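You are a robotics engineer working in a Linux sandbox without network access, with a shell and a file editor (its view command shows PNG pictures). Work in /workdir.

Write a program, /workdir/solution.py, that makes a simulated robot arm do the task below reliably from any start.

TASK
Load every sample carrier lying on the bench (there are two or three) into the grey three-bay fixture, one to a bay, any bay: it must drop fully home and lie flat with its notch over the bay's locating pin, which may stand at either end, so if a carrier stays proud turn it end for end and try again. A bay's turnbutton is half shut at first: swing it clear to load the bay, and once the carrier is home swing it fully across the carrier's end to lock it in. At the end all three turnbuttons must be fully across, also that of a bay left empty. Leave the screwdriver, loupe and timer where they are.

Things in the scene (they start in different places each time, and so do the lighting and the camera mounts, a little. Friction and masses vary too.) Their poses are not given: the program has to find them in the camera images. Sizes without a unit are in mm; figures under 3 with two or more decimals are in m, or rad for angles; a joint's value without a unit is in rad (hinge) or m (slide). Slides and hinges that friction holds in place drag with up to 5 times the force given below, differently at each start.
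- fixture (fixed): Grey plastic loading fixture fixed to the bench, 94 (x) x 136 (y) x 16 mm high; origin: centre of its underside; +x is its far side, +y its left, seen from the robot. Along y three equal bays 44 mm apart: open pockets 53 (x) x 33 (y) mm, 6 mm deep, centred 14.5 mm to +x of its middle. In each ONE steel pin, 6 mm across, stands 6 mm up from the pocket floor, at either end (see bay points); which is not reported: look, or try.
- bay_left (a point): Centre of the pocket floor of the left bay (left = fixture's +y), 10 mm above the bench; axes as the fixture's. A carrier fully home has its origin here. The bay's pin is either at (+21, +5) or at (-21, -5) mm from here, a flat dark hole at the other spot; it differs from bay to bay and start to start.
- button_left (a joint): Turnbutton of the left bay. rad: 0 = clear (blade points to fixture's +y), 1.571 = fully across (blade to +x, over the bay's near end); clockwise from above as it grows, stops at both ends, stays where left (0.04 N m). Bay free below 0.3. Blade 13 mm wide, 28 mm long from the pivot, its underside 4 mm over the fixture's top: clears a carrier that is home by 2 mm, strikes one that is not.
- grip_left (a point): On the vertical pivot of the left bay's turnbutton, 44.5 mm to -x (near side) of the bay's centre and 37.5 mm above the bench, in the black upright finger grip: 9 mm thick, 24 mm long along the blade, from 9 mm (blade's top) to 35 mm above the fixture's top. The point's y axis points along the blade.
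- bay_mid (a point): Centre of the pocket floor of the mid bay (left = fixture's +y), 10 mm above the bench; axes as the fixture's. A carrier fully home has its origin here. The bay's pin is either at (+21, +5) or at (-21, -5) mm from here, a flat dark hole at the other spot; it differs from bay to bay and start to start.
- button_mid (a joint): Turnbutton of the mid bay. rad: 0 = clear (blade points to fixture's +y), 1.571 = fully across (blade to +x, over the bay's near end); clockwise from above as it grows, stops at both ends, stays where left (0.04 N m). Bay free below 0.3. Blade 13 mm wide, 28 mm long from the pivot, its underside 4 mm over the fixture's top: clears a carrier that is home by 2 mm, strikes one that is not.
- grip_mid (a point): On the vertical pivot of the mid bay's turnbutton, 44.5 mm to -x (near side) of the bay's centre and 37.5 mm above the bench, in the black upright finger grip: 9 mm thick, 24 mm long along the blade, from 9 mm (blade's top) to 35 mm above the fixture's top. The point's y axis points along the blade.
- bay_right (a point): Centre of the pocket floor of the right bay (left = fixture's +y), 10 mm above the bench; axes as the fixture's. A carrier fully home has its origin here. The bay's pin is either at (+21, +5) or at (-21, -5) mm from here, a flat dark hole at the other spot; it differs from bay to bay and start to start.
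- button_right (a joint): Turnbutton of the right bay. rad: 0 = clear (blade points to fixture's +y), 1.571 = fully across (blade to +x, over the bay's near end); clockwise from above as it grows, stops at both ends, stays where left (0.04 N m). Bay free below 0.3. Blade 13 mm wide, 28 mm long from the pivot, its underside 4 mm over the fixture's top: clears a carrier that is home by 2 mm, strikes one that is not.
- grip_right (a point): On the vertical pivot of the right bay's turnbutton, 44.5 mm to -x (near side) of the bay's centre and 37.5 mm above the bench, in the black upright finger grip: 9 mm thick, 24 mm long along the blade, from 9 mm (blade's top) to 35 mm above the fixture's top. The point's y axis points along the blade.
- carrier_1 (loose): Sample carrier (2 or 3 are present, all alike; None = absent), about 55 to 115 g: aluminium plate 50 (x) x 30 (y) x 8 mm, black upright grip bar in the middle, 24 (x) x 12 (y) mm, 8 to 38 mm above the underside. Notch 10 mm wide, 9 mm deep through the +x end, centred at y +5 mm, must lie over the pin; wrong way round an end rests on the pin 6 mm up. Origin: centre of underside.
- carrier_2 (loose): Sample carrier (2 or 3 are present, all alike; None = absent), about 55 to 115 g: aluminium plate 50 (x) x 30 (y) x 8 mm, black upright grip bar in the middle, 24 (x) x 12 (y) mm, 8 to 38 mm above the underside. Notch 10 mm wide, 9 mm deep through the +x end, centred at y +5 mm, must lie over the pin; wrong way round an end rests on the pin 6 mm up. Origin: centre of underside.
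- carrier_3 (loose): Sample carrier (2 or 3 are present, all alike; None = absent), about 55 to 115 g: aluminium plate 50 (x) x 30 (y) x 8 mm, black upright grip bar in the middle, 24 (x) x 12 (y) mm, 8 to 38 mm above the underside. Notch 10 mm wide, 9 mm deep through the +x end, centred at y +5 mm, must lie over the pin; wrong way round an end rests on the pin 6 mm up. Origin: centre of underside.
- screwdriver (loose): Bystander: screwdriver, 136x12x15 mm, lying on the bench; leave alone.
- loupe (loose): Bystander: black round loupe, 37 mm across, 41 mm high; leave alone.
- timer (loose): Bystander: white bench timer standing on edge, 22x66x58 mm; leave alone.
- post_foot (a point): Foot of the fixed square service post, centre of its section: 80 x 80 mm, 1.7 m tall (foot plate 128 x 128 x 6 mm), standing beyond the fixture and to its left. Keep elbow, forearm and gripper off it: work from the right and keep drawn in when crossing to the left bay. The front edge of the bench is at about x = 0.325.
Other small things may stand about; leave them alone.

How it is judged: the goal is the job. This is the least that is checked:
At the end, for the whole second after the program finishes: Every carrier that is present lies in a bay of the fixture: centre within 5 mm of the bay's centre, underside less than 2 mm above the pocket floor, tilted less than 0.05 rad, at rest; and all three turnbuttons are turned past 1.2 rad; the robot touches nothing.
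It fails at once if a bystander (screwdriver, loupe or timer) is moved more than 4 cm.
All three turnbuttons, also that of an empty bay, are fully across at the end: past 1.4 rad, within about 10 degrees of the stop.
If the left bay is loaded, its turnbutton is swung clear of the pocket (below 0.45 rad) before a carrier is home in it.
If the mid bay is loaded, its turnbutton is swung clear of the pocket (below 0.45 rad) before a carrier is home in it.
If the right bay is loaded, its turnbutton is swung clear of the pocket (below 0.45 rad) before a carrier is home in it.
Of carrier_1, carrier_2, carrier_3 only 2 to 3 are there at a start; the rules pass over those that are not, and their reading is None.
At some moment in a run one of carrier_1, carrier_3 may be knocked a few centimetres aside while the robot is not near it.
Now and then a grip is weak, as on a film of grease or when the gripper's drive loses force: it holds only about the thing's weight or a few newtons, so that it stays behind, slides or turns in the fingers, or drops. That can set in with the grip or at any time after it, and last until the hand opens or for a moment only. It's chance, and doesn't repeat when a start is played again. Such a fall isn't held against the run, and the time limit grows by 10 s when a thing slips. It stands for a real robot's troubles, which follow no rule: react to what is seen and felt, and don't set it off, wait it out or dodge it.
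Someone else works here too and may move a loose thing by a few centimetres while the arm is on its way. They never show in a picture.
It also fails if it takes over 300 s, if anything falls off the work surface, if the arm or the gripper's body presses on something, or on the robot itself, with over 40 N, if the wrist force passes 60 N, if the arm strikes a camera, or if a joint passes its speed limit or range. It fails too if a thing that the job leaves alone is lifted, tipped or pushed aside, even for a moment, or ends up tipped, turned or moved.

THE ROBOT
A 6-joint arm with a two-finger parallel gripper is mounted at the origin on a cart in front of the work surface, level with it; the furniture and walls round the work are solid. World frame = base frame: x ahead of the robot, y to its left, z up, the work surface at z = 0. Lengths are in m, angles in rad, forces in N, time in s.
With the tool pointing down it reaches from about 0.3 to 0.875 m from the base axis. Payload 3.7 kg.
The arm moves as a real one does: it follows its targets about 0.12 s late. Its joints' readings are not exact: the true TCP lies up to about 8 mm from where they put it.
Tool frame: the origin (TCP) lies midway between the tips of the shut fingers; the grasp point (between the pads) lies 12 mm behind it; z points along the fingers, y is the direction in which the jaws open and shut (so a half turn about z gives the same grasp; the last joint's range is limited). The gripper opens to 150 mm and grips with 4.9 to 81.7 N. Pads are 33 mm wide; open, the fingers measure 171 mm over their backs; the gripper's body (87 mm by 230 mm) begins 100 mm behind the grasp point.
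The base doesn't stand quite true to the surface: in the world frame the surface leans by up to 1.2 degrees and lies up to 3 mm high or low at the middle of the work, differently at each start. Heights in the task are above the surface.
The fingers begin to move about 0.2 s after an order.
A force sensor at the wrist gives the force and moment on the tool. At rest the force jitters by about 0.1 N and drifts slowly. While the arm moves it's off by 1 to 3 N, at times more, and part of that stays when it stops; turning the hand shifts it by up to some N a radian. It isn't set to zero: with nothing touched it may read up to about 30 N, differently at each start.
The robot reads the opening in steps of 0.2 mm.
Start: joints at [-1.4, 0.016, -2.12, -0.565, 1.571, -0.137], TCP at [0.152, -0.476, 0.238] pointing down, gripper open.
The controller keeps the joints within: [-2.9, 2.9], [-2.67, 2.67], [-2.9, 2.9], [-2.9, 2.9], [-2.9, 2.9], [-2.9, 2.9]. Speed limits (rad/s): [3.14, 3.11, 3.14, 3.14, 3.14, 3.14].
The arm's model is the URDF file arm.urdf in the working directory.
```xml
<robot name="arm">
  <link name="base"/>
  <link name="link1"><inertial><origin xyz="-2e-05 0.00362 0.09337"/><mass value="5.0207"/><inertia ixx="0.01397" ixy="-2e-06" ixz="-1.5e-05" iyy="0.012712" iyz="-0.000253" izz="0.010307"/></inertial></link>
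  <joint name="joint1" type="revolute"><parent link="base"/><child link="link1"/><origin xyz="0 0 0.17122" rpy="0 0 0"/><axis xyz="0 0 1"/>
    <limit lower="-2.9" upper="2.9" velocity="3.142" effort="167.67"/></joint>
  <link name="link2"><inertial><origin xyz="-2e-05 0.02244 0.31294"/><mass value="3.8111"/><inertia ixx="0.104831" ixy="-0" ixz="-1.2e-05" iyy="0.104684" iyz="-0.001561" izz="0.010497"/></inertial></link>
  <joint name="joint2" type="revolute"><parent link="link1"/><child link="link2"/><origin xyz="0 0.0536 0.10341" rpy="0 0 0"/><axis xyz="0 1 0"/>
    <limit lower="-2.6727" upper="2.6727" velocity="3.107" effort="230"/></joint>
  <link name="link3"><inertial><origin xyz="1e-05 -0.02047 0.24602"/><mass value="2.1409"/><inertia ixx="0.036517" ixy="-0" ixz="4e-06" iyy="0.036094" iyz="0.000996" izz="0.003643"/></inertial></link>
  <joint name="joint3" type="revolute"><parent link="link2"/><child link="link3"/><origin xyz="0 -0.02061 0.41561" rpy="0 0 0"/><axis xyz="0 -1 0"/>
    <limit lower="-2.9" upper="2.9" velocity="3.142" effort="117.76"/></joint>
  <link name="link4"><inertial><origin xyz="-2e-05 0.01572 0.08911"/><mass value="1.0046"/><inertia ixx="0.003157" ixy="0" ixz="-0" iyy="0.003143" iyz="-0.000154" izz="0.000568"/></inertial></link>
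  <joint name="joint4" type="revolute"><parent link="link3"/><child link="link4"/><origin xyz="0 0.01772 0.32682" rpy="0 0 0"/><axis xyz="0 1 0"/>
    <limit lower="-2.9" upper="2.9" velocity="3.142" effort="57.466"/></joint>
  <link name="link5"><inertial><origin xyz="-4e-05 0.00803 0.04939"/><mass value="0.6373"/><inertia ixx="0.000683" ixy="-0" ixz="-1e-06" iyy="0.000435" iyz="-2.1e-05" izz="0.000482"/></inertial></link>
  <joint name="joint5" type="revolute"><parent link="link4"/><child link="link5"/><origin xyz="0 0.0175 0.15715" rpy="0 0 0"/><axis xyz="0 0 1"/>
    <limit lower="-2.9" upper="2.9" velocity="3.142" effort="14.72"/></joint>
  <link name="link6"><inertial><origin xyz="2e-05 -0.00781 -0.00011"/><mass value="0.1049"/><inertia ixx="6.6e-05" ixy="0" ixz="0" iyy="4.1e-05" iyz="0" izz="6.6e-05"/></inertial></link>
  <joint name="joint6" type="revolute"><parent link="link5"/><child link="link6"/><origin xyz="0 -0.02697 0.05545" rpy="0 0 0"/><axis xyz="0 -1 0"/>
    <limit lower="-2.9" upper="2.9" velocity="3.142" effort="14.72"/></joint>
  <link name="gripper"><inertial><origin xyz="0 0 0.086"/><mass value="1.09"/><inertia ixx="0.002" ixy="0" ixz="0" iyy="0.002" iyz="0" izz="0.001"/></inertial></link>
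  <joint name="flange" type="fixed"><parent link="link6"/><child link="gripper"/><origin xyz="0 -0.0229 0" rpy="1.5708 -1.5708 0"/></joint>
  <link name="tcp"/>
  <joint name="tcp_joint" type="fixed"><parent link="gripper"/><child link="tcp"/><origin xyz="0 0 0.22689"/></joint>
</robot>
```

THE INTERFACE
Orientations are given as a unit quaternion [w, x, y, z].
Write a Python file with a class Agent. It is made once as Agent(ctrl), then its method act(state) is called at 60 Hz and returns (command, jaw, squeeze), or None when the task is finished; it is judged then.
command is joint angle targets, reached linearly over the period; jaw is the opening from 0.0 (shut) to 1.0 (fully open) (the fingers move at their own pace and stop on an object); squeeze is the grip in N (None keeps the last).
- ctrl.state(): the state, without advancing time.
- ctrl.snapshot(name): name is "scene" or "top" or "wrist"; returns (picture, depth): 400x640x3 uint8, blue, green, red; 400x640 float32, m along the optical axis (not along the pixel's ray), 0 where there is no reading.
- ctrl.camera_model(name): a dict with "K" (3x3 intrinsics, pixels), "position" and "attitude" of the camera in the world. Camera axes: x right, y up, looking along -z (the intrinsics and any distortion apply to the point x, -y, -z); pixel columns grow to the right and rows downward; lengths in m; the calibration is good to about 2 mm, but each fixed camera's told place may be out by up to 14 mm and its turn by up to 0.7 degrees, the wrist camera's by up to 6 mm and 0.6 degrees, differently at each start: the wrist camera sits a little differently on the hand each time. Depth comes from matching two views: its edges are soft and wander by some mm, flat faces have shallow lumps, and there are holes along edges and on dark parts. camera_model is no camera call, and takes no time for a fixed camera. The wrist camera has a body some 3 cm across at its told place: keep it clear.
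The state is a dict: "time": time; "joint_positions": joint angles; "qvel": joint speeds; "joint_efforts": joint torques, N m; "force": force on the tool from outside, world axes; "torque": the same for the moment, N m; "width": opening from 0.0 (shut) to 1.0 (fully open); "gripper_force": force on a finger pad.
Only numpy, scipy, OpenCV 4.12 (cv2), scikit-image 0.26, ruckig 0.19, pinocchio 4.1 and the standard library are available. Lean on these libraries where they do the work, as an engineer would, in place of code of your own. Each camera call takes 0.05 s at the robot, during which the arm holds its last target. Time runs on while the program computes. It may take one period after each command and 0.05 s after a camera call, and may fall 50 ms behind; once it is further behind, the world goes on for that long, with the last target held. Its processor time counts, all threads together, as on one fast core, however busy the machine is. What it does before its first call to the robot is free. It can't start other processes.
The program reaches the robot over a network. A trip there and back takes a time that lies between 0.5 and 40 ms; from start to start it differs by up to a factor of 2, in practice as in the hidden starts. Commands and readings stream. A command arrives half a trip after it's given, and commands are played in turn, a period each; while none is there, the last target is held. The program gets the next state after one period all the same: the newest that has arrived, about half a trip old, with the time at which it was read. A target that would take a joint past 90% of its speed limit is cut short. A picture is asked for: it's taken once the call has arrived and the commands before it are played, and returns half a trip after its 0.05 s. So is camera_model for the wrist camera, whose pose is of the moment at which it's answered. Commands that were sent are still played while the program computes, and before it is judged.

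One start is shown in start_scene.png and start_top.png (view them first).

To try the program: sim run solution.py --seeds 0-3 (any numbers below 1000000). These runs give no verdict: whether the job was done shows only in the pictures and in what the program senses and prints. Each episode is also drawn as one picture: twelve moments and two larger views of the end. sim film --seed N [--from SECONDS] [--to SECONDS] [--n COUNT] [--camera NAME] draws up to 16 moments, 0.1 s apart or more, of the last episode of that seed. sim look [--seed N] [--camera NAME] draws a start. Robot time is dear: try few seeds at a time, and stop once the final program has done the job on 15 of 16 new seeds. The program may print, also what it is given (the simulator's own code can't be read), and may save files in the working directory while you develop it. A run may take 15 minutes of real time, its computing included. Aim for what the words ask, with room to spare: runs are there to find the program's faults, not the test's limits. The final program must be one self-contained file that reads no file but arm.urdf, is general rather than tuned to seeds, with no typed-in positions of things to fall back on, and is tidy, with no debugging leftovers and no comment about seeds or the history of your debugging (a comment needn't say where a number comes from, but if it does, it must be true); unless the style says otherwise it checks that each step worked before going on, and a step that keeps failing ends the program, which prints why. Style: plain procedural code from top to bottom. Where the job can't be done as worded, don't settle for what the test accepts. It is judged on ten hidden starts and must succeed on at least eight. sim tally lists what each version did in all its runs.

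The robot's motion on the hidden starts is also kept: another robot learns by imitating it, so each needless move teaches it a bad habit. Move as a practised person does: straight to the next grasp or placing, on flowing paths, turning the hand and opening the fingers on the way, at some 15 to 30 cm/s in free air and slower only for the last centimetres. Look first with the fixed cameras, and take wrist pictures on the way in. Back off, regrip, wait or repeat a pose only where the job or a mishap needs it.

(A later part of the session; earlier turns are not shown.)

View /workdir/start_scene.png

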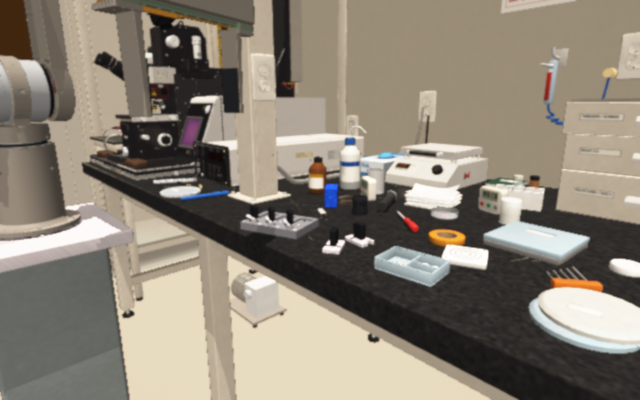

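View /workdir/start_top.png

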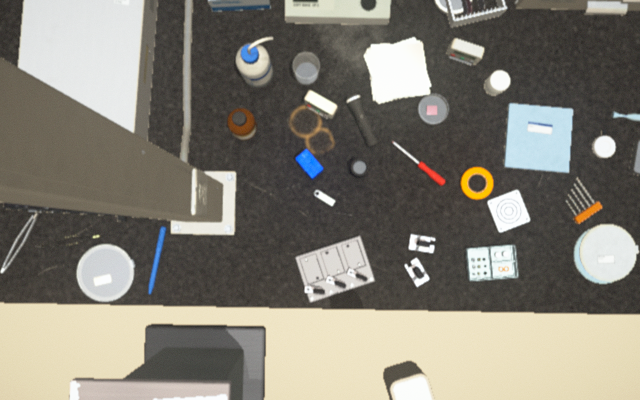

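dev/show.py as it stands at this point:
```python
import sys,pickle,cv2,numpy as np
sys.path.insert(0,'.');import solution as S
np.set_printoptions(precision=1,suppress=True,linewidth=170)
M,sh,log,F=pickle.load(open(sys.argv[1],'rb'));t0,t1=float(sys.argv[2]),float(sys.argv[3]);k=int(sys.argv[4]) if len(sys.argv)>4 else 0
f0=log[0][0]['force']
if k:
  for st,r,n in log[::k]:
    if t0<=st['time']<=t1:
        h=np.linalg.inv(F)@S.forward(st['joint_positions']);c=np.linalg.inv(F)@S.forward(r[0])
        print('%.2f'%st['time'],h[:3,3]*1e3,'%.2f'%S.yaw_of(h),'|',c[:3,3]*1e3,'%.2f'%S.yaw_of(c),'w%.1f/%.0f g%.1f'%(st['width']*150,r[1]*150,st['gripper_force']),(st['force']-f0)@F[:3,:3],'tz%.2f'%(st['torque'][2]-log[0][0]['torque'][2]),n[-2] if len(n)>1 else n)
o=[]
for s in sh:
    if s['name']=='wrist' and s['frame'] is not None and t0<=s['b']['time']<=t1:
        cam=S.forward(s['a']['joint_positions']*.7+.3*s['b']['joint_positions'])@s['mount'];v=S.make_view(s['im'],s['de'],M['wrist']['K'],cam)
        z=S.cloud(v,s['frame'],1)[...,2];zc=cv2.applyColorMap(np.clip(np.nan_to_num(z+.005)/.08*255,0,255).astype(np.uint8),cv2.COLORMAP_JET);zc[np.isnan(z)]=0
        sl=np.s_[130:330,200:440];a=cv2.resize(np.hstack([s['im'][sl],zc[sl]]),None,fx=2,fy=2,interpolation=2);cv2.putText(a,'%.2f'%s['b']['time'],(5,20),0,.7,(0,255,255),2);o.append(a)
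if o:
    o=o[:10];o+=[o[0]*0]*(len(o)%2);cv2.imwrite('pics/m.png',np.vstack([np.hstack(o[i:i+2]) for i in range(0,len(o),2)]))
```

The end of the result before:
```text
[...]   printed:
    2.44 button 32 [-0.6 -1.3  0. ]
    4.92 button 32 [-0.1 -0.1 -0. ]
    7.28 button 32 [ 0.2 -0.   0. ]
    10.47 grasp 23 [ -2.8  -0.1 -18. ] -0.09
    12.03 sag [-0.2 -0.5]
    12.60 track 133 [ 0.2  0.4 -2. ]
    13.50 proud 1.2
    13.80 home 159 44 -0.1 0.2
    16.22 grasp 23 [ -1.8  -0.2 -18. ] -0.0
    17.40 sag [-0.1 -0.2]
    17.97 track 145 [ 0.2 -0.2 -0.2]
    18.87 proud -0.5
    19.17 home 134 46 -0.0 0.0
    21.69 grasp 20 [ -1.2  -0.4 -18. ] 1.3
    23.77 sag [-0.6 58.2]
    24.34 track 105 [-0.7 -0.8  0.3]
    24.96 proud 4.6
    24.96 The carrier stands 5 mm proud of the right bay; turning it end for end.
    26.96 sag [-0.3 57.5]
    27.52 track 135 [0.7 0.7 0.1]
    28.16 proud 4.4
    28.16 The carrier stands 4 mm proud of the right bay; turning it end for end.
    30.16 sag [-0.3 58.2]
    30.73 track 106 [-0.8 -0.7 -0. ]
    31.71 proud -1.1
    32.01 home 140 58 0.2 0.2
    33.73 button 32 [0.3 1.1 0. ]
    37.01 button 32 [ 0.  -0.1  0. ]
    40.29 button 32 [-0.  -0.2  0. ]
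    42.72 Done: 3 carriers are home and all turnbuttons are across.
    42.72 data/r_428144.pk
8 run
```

```bash
cd /workdir; python dev/show.py data/r_481157.pk 19.7 20.7 2; echo; python dev/show.py data/r_463507.pk 19.5 20.4 2;echo; python dev/show.py data/r_428144.pk 24.4 25.3 2; python dev/show.py data/r_428144.pk 31 32 3;  python dev/show.py data/r_428144.pk 21 32
```

View /workdir/pics/m.png

```text
19.70 [ 15.3 -44.3  49.2] -0.00 | [ 15.9 -43.9  40.2] -0.00 w11.9/0 g25.0 [ 0.7 -1.4 -1.7] tz-0.12 insert
19.81 [ 15.2 -43.4  40.7] -0.00 | [ 15.9 -43.9  39.6] -0.00 w11.9/0 g25.0 [ 0.9  0.3 -1.7] tz-0.13 lower_until_touch
19.84 [ 15.3 -43.4  39.9] -0.00 | [ 15.6 -44.1  38.9] -0.00 w11.9/0 g25.0 [ 1.  -0.5 -1.6] tz-0.13 lower_until_touch
19.88 [ 15.4 -43.6  39.7] -0.00 | [ 15.4 -44.3  38.2] -0.00 w11.9/0 g25.0 [ 1.2 -0.4 -1.3] tz-0.13 lower_until_touch
19.91 [ 15.6 -44.   39.9] -0.00 | [ 15.3 -44.3  37.6] -0.00 w11.9/0 g25.0 [ 1.2 -0.4 -0.8] tz-0.13 lower_until_touch
19.94 [ 15.8 -44.4  40. ] -0.00 | [ 15.3 -44.3  36.9] -0.00 w11.9/0 g25.0 [ 1.3 -0.2 -0.7] tz-0.14 lower_until_touch
19.98 [ 15.9 -44.7  40. ] -0.00 | [ 15.3 -44.3  36.2] -0.00 w11.9/0 g25.0 [ 1.2 -0.4 -0.6] tz-0.14 lower_until_touch
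20.01 [ 16.  -44.8  39.7] -0.00 | [ 15.3 -44.3  35.6] -0.00 w11.9/0 g25.0 [ 1.5 -0.7 -0.8] tz-0.13 lower_until_touch
20.04 [ 16.  -44.8  39.1] -0.00 | [ 15.3 -44.3  34.9] -0.00 w11.9/0 g25.0 [ 1.6 -0.7 -1. ] tz-0.13 lower_until_touch
20.07 [ 16.  -44.8  38.4] -0.00 | [ 15.3 -44.3  34.2] -0.00 w11.9/0 g25.0 [ 1.1 -0.7 -0.7] tz-0.13 lower_until_touch
20.11 [ 16.  -44.6  37.6] -0.00 | [ 15.3 -44.4  33.6] -0.00 w11.9/0 g25.0 [ 1.4 -0.2 -1.1] tz-0.13 lower_until_touch
20.14 [ 15.9 -44.5  36.7] -0.00 | [ 15.4 -44.4  32.9] -0.00 w11.9/0 g25.0 [ 1.5  0.1 -0.9] tz-0.14 lower_until_touch
20.18 [ 15.9 -44.4  35.9] -0.00 | [ 15.4 -44.4  32.2] -0.00 w11.9/0 g25.0 [ 1.4 -0.4 -0.5] tz-0.14 lower_until_touch
20.21 [ 15.9 -44.3  35.1] -0.00 | [ 15.4 -44.4  31.6] -0.00 w11.9/0 g25.0 [ 1.4 -0.3 -0.7] tz-0.14 lower_until_touch
20.24 [ 15.8 -44.3  34.3] -0.00 | [ 15.4 -44.4  30.9] -0.00 w11.9/0 g25.0 [ 1.3 -0.2 -0.8] tz-0.14 lower_until_touch
20.27 [ 15.8 -44.2  33.5] -0.00 | [ 15.4 -44.4  30.2] -0.00 w11.9/0 g25.0 [ 1.2 -0.4 -0.6] tz-0.14 lower_until_touch
20.31 [ 15.8 -44.2  32.8] -0.00 | [ 15.4 -44.4  29.6] -0.00 w11.9/0 g25.0 [ 1.3 -0.7 -0.8] tz-0.13 lower_until_touch
20.34 [ 15.8 -44.2  32.1] -0.00 | [ 15.4 -44.4  28.9] -0.00 w11.9/0 g25.0 [ 1.  -0.6 -0.5] tz-0.13 lower_until_touch
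20.38 [ 15.8 -44.4  31.5] -0.00 | [ 15.4 -44.4  31.8] -0.00 w11.9/0 g25.0 [ 0.9 -1.  -0.1] tz-0.14 travel
20.41 [ 15.6 -44.5  30.8] -0.00 | [ 15.4 -44.4  32.2] -0.00 w11.9/0 g25.0 [ 0.2 -0.9 -0.1] tz-0.14 travel
20.44 [ 15.5 -44.2  30.1] -0.00 | [ 15.3 -44.4  33.1] -0.00 w11.9/0 g25.0 [ 1.6 -0.1 -2. ] tz-0.13 travel
20.48 [ 15.6 -44.2  30.2] -0.00 | [ 15.3 -44.3  34.9] -0.00 w11.9/0 g25.0 [ 1.6 -0.2 -0.7] tz-0.14 travel
20.51 [ 15.5 -44.1  30.3] -0.00 | [ 15.3 -44.3  37.8] -0.00 w11.9/0 g25.0 [ 1.6 -0.4 -1. ] tz-0.13 travel
20.54 [ 15.4 -43.8  30.6] -0.00 | [ 15.2 -44.3  41.8] -0.00 w11.9/0 g25.0 [ 1.4 -0.7 -1.5] tz-0.13 travel
20.57 [ 15.1 -43.4  31.3] -0.00 | [ 15.1 -44.2  46.5] -0.00 w11.9/0 g25.0 [ 1.4 -1.  -1.6] tz-0.13 travel
20.61 [ 14.9 -43.1  32.7] -0.00 | [ 15.  -44.2  51.7] -0.00 w11.9/0 g25.0 [ 1.4 -0.3 -1.1] tz-0.13 travel
20.64 [ 14.7 -42.7  34.9] -0.00 | [ 15.  -44.2  57.1] -0.00 w11.9/0 g25.0 [ 0.8 -0.1 -1.8] tz-0.14 travel
20.68 [ 14.5 -42.4  38. ] -0.00 | [ 14.8 -44.1  62.3] -0.00 w11.9/0 g25.0 [ 0.5 -0.5 -1.8] tz-0.13 travel

19.58 [12.1  0.2 41.7] -3.14 | [11.9 -0.5 40.1] -3.14 w11.9/0 g25.0 [-1.2 -0.5 -1.8] tz-0.13 lower_until_touch
19.62 [12.1  0.1 41.1] -3.14 | [12.2 -0.3 39.5] -3.14 w11.9/0 g25.0 [-1.5  0.1 -1.5] tz-0.12 lower_until_touch
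19.65 [12.1 -0.3 41.1] -3.14 | [12.5 -0.  38.8] 3.14 w11.9/0 g25.0 [-1.2 -0.3 -1. ] tz-0.12 lower_until_touch
19.68 [12.2 -0.7 41.1] -3.14 | [12.7  0.1 38.2] 3.14 w11.9/0 g25.0 [-0.9 -0.4 -0.8] tz-0.12 lower_until_touch
19.72 [12.3 -1.  41.1] -3.14 | [12.7  0.  37.5] 3.14 w11.9/0 g25.0 [-0.9 -0.1 -0.6] tz-0.12 lower_until_touch
19.75 [12.3 -1.1 40.8] 3.14 | [12.7  0.  36.8] 3.14 w11.9/0 g25.0 [-0.9 -0.2 -0.2] tz-0.13 lower_until_touch
19.78 [12.3 -1.1 40.3] 3.14 | [12.7  0.  36.2] 3.14 w11.9/0 g25.0 [-0.7 -0.1 -0.2] tz-0.12 lower_until_touch
19.82 [12.3 -1.  39.6] 3.14 | [12.7  0.  35.5] 3.14 w11.9/0 g25.0 [-0.7 -0.1 -0.6] tz-0.12 lower_until_touch
19.85 [12.2 -0.8 38.7] 3.14 | [12.7  0.  34.8] 3.14 w11.9/0 g25.0 [-0.8  0.1 -0.8] tz-0.13 lower_until_touch
19.88 [12.2 -0.7 37.9] 3.14 | [12.7  0.  34.2] 3.14 w11.9/0 g25.0 [-1.2 -0.3 -0.9] tz-0.12 lower_until_touch
19.92 [12.2 -0.6 37.1] 3.14 | [12.7  0.  33.5] 3.14 w11.9/0 g25.0 [-1.5 -0.5 -1. ] tz-0.12 lower_until_touch
19.95 [12.2 -0.5 36.3] 3.14 | [12.7  0.  32.8] 3.14 w11.9/0 g25.0 [-1.3 -0.1 -1.1] tz-0.13 lower_until_touch
19.98 [12.2 -0.4 35.4] 3.14 | [12.8 -0.  32.2] 3.14 w11.9/0 g25.0 [-1.2  0.2 -0.8] tz-0.12 lower_until_touch
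20.02 [12.3 -0.3 34.7] 3.14 | [12.8 -0.  31.5] 3.14 w11.9/0 g25.0 [-0.8 -0.3 -1.1] tz-0.12 lower_until_touch
20.05 [12.3 -0.3 34. ] 3.14 | [12.8 -0.  30.8] 3.14 w11.9/0 g25.0 [-0.5 -0.  -1.4] tz-0.12 lower_until_touch
20.08 [12.4 -0.2 33.2] 3.14 | [12.8 -0.  30.2] 3.14 w11.9/0 g25.0 [-1.  -0.2 -1.5] tz-0.13 lower_until_touch
20.12 [12.5 -0.4 32.6] 3.14 | [12.7  0.  32.6] 3.14 w11.9/0 g25.0 [-0.7  1.8  6.3] tz-0.17 travel
20.15 [12.6 -0.5 32.1] 3.14 | [12.7  0.  32.8] 3.14 w11.9/0 g25.0 [ 0.6  0.4 -1.1] tz-0.13 travel
20.18 [12.7 -0.3 31.4] 3.14 | [12.7  0.  33.4] 3.14 w11.9/0 g25.0 [ 0.2  0.  -1.7] tz-0.11 travel
20.22 [12.7 -0.1 31.2] 3.14 | [12.7  0.  34.7] 3.14 w11.9/0 g25.0 [-0.7 -0.1 -0.8] tz-0.12 travel
20.25 [12.7  0.1 31.3] 3.14 | [12.7  0.  37.1] 3.14 w11.9/0 g25.0 [-0.7 -0.2 -1.3] tz-0.11 travel
20.28 [12.7  0.3 31.5] 3.14 | [12.6  0.1 40.6] 3.14 w11.9/0 g25.0 [ 0.6 -0.3 -1.6] tz-0.12 travel
20.32 [12.7  0.8 32.1] 3.14 | [12.5  0.1 44.9] 3.14 w11.9/0 g25.0 [ 0.8 -0.3 -1.8] tz-0.14 travel
20.35 [12.5  1.1 33.4] 3.14 | [12.5  0.2 49.8] 3.14 w11.9/0 g25.0 [-1.5 -1.3 -1. ] tz-0.13 travel
20.38 [12.4  1.6 35.3] 3.14 | [12.4  0.2 55. ] 3.14 w11.9/0 g25.0 [-1.2  0.2 -1.7] tz-0.12 travel

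24.43 [ 15.6 -43.3  41.8] -0.00 | [ 16.2 -43.7  40. ] -0.00 w11.9/0 g25.0 [ 0.6  0.5 -1.1] tz0.09 lower_until_touch
24.46 [ 15.7 -43.3  40.9] -0.00 | [ 16.  -43.9  39.4] -0.00 w11.9/0 g25.0 [ 0.4  0.8 -0.7] tz0.11 lower_until_touch
24.49 [ 15.8 -43.5  40.6] -0.00 | [ 15.7 -44.2  38.7] -0.00 w11.9/0 g25.0 [ 0.4  0.5 -0.4] tz0.10 lower_until_touch
24.52 [ 16.  -43.8  40.6] -0.00 | [ 15.6 -44.4  38. ] -0.00 w11.9/0 g25.0 [ 0.6  0.3 -0.3] tz0.10 lower_until_touch
24.56 [ 16.1 -44.2  40.6] -0.00 | [ 15.5 -44.4  37.4] -0.00 w11.9/0 g25.0 [ 0.5  0.2 -0.1] tz0.11 lower_until_touch
24.59 [ 16.2 -44.4  40.4] -0.00 | [ 15.5 -44.4  36.7] -0.00 w11.9/0 g25.0 [0.6 0.2 0.1] tz0.11 lower_until_touch
24.62 [ 16.3 -44.6  40. ] -0.00 | [ 15.5 -44.4  36. ] -0.00 w11.9/0 g25.0 [ 0.1  0.1 -0.2] tz0.10 lower_until_touch
24.66 [ 16.3 -44.7  39.4] 0.00 | [ 15.5 -44.4  35.4] -0.00 w11.9/0 g25.0 [-0.4  0.2 -0.3] tz0.11 lower_until_touch
24.69 [ 16.4 -44.7  38.7] 0.00 | [ 15.5 -44.4  34.7] -0.00 w11.9/0 g25.0 [-0.2 -0.1 -0.4] tz0.11 lower_until_touch
24.73 [ 16.3 -44.7  37.9] 0.00 | [ 15.5 -44.4  34. ] -0.00 w11.9/0 g25.0 [-0.4  0.1 -0.3] tz0.10 lower_until_touch
24.76 [ 16.3 -44.6  37.1] 0.00 | [ 15.5 -44.4  33.4] -0.00 w11.9/0 g25.0 [0.1 0.1 0.1] tz0.11 lower_until_touch
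24.79 [ 16.3 -44.5  36.3] 0.00 | [ 15.5 -44.4  32.7] -0.00 w11.9/0 g25.0 [ 0.2 -0.1  0.1] tz0.10 lower_until_touch
24.82 [ 16.2 -44.4  35.5] 0.00 | [ 15.5 -44.4  32. ] -0.00 w11.9/0 g25.0 [ 0.1 -0.2 -0.4] tz0.10 lower_until_touch
24.86 [ 16.2 -44.3  34.7] 0.00 | [ 15.5 -44.4  31.4] -0.00 w11.9/0 g25.0 [ 0.  -0.1 -0.7] tz0.10 lower_until_touch
24.89 [ 16.1 -44.3  33.9] 0.00 | [ 15.5 -44.4  30.7] -0.00 w11.9/0 g25.0 [ 0.3  0.2 -0.6] tz0.10 lower_until_touch
24.93 [ 16.  -44.3  33.2] 0.00 | [ 15.5 -44.4  30. ] -0.00 w11.9/0 g25.0 [ 0.3  0.  -0.6] tz0.10 lower_until_touch
24.96 [ 16.1 -44.4  32.6] 0.00 | [ 15.5 -44.4  32.6] -0.00 w11.9/0 g25.0 [-0.7  1.4  6. ] tz0.11 travel
24.99 [ 16.2 -45.   32.4] 0.00 | [ 15.5 -44.4  32.7] -0.00 w11.9/0 g25.0 [-0.7  1.4 10.2] tz0.12 travel
25.02 [ 16.3 -45.4  32.4] 0.00 | [ 15.5 -44.4  33.3] -0.00 w11.9/0 g25.0 [ 0.5  0.6 11.4] tz0.10 travel
25.06 [ 16.4 -45.5  32.5] 0.00 | [ 15.5 -44.4  34.7] -0.00 w11.9/0 g25.0 [ 1.7 -0.9  7. ] tz0.08 travel
25.09 [ 16.3 -45.3  32.6] 0.00 | [ 15.5 -44.4  37. ] -0.00 w11.9/0 g25.0 [ 1.1 -0.8  4.2] tz0.10 travel
25.12 [ 16.1 -45.   32.7] 0.00 | [ 15.5 -44.4  40.5] -0.00 w11.9/0 g25.0 [ 0.8 -0.5  1.8] tz0.10 travel
25.16 [ 15.8 -44.3  32.8] 0.00 | [ 15.6 -44.4  44.8] -0.00 w11.9/0 g25.0 [ 0.7 -0.3 -1.1] tz0.10 travel
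25.19 [ 15.5 -43.5  33.5] 0.00 | [ 15.6 -44.4  49.8] -0.00 w11.9/0 g25.0 [ 0.6 -0.7 -1.3] tz0.10 travel
25.23 [ 15.1 -42.8  35. ] 0.00 | [ 15.6 -44.4  55.1] -0.00 w11.9/0 g25.0 [ 0.6 -0.  -1.3] tz0.10 travel
25.26 [ 14.9 -42.3  37.7] 0.00 | [ 15.6 -44.4  60.3] -0.00 w11.9/0 g25.0 [ 0.5 -0.3 -1.4] tz0.10 travel
25.29 [ 14.8 -42.1  41.4] -0.00 | [ 15.5 -44.4  65.3] -0.00 w11.9/0 g25.0 [-0.5 -0.3 -1.8] tz0.10 travel
31.01 [ 16.5 -44.4  40.2] 0.00 | [ 15.5 -44.4  36.5] -0.00 w11.9/0 g25.0 [ 0.5 -0.4  0.1] tz0.10 lower_until_touch
31.06 [ 16.5 -44.5  39.4] 0.00 | [ 15.5 -44.4  35.5] -0.00 w11.9/0 g25.0 [ 0.4 -0.1 -0.2] tz0.10 lower_until_touch
31.11 [ 16.4 -44.6  38.3] 0.00 | [ 15.5 -44.4  34.5] -0.00 w11.9/0 g25.0 [ 0.5  0.4 -0.2] tz0.10 lower_until_touch
31.16 [ 16.3 -44.5  37. ] 0.00 | [ 15.5 -44.4  33.5] -0.00 w11.9/0 g25.0 [0.1 0.5 0.1] tz0.11 lower_until_touch
31.21 [ 16.1 -44.5  35.9] 0.00 | [ 15.5 -44.4  32.5] -0.00 w11.9/0 g25.0 [ 0.4  0.1 -0.2] tz0.10 lower_until_touch
31.26 [ 15.9 -44.4  34.6] 0.00 | [ 15.5 -44.4  31.5] -0.00 w11.9/0 g25.0 [ 0.3 -0.1 -0.3] tz0.10 lower_until_touch
31.31 [ 15.8 -44.4  33.5] 0.00 | [ 15.5 -44.4  30.5] -0.00 w11.9/0 g25.0 [ 0.5 -0.2 -0.4] tz0.10 lower_until_touch
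31.36 [ 15.7 -44.4  32.5] 0.00 | [ 15.5 -44.4  29.5] -0.00 w11.9/0 g25.0 [ 0.1 -0.   0. ] tz0.10 lower_until_touch
31.41 [ 15.6 -44.4  31.4] 0.00 | [ 15.5 -44.4  28.5] -0.00 w11.9/0 g25.0 [ 0.6  0.3 -0.5] tz0.10 lower_until_touch
31.46 [ 15.6 -44.4  30.4] 0.00 | [ 15.5 -44.4  27.5] -0.00 w11.9/0 g25.0 [ 0.4  0.3 -0.5] tz0.11 lower_until_touch
31.51 [ 15.5 -44.4  29.4] 0.00 | [ 15.5 -44.4  27. ] -0.00 w11.9/0 g25.0 [ 0.6  0.6 -0.4] tz0.11 lower_until_touch
31.56 [ 15.5 -44.4  28.4] 0.00 | [ 15.5 -44.4  27. ] -0.00 w11.9/0 g25.0 [ 0.6  0.4 -0.5] tz0.10 lower_until_touch
31.61 [ 15.4 -44.3  27.5] 0.00 | [ 15.5 -44.4  27. ] -0.00 w11.9/0 g25.0 [ 0.8 -0.  -0.3] tz0.10 lower_until_touch
31.66 [ 15.4 -44.2  26.9] -0.00 | [ 15.5 -44.4  27. ] -0.00 w11.9/0 g25.0 [ 0.7  0.2 -0.6] tz0.10 lower_until_touch
31.71 [ 15.4 -44.3  26.9] -0.00 | [ 15.5 -44.4  26.9] -0.00 w11.9/26 g25.0 [0.8 0.1 0.5] tz0.10 wait
31.76 [ 15.4 -44.4  26.9] -0.00 | [ 15.5 -44.4  26.9] -0.00 w11.9/26 g25.0 [ 0.8  0.  -0.3] tz0.09 wait
31.81 [ 15.4 -44.4  26.9] -0.00 | [ 15.5 -44.4  26.9] -0.00 w11.9/26 g25.0 [ 0.8 -0.1 -0.3] tz0.10 wait
31.86 [ 15.5 -44.5  27. ] -0.00 | [ 15.5 -44.4  26.9] -0.00 w11.9/26 g25.0 [ 0.7 -0.  -0.3] tz0.10 open_fingers
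31.91 [ 15.5 -44.5  27. ] -0.00 | [ 15.5 -44.4  26.9] -0.00 w11.9/26 g25.0 [ 0.8 -0.1 -0.2] tz0.10 open_fingers
31.96 [ 15.5 -44.5  27. ] 0.00 | [ 15.5 -44.4  26.9] -0.00 w14.0/26 g0.0 [ 0.9 -0.1  0.4] tz0.10 open_fingers
```

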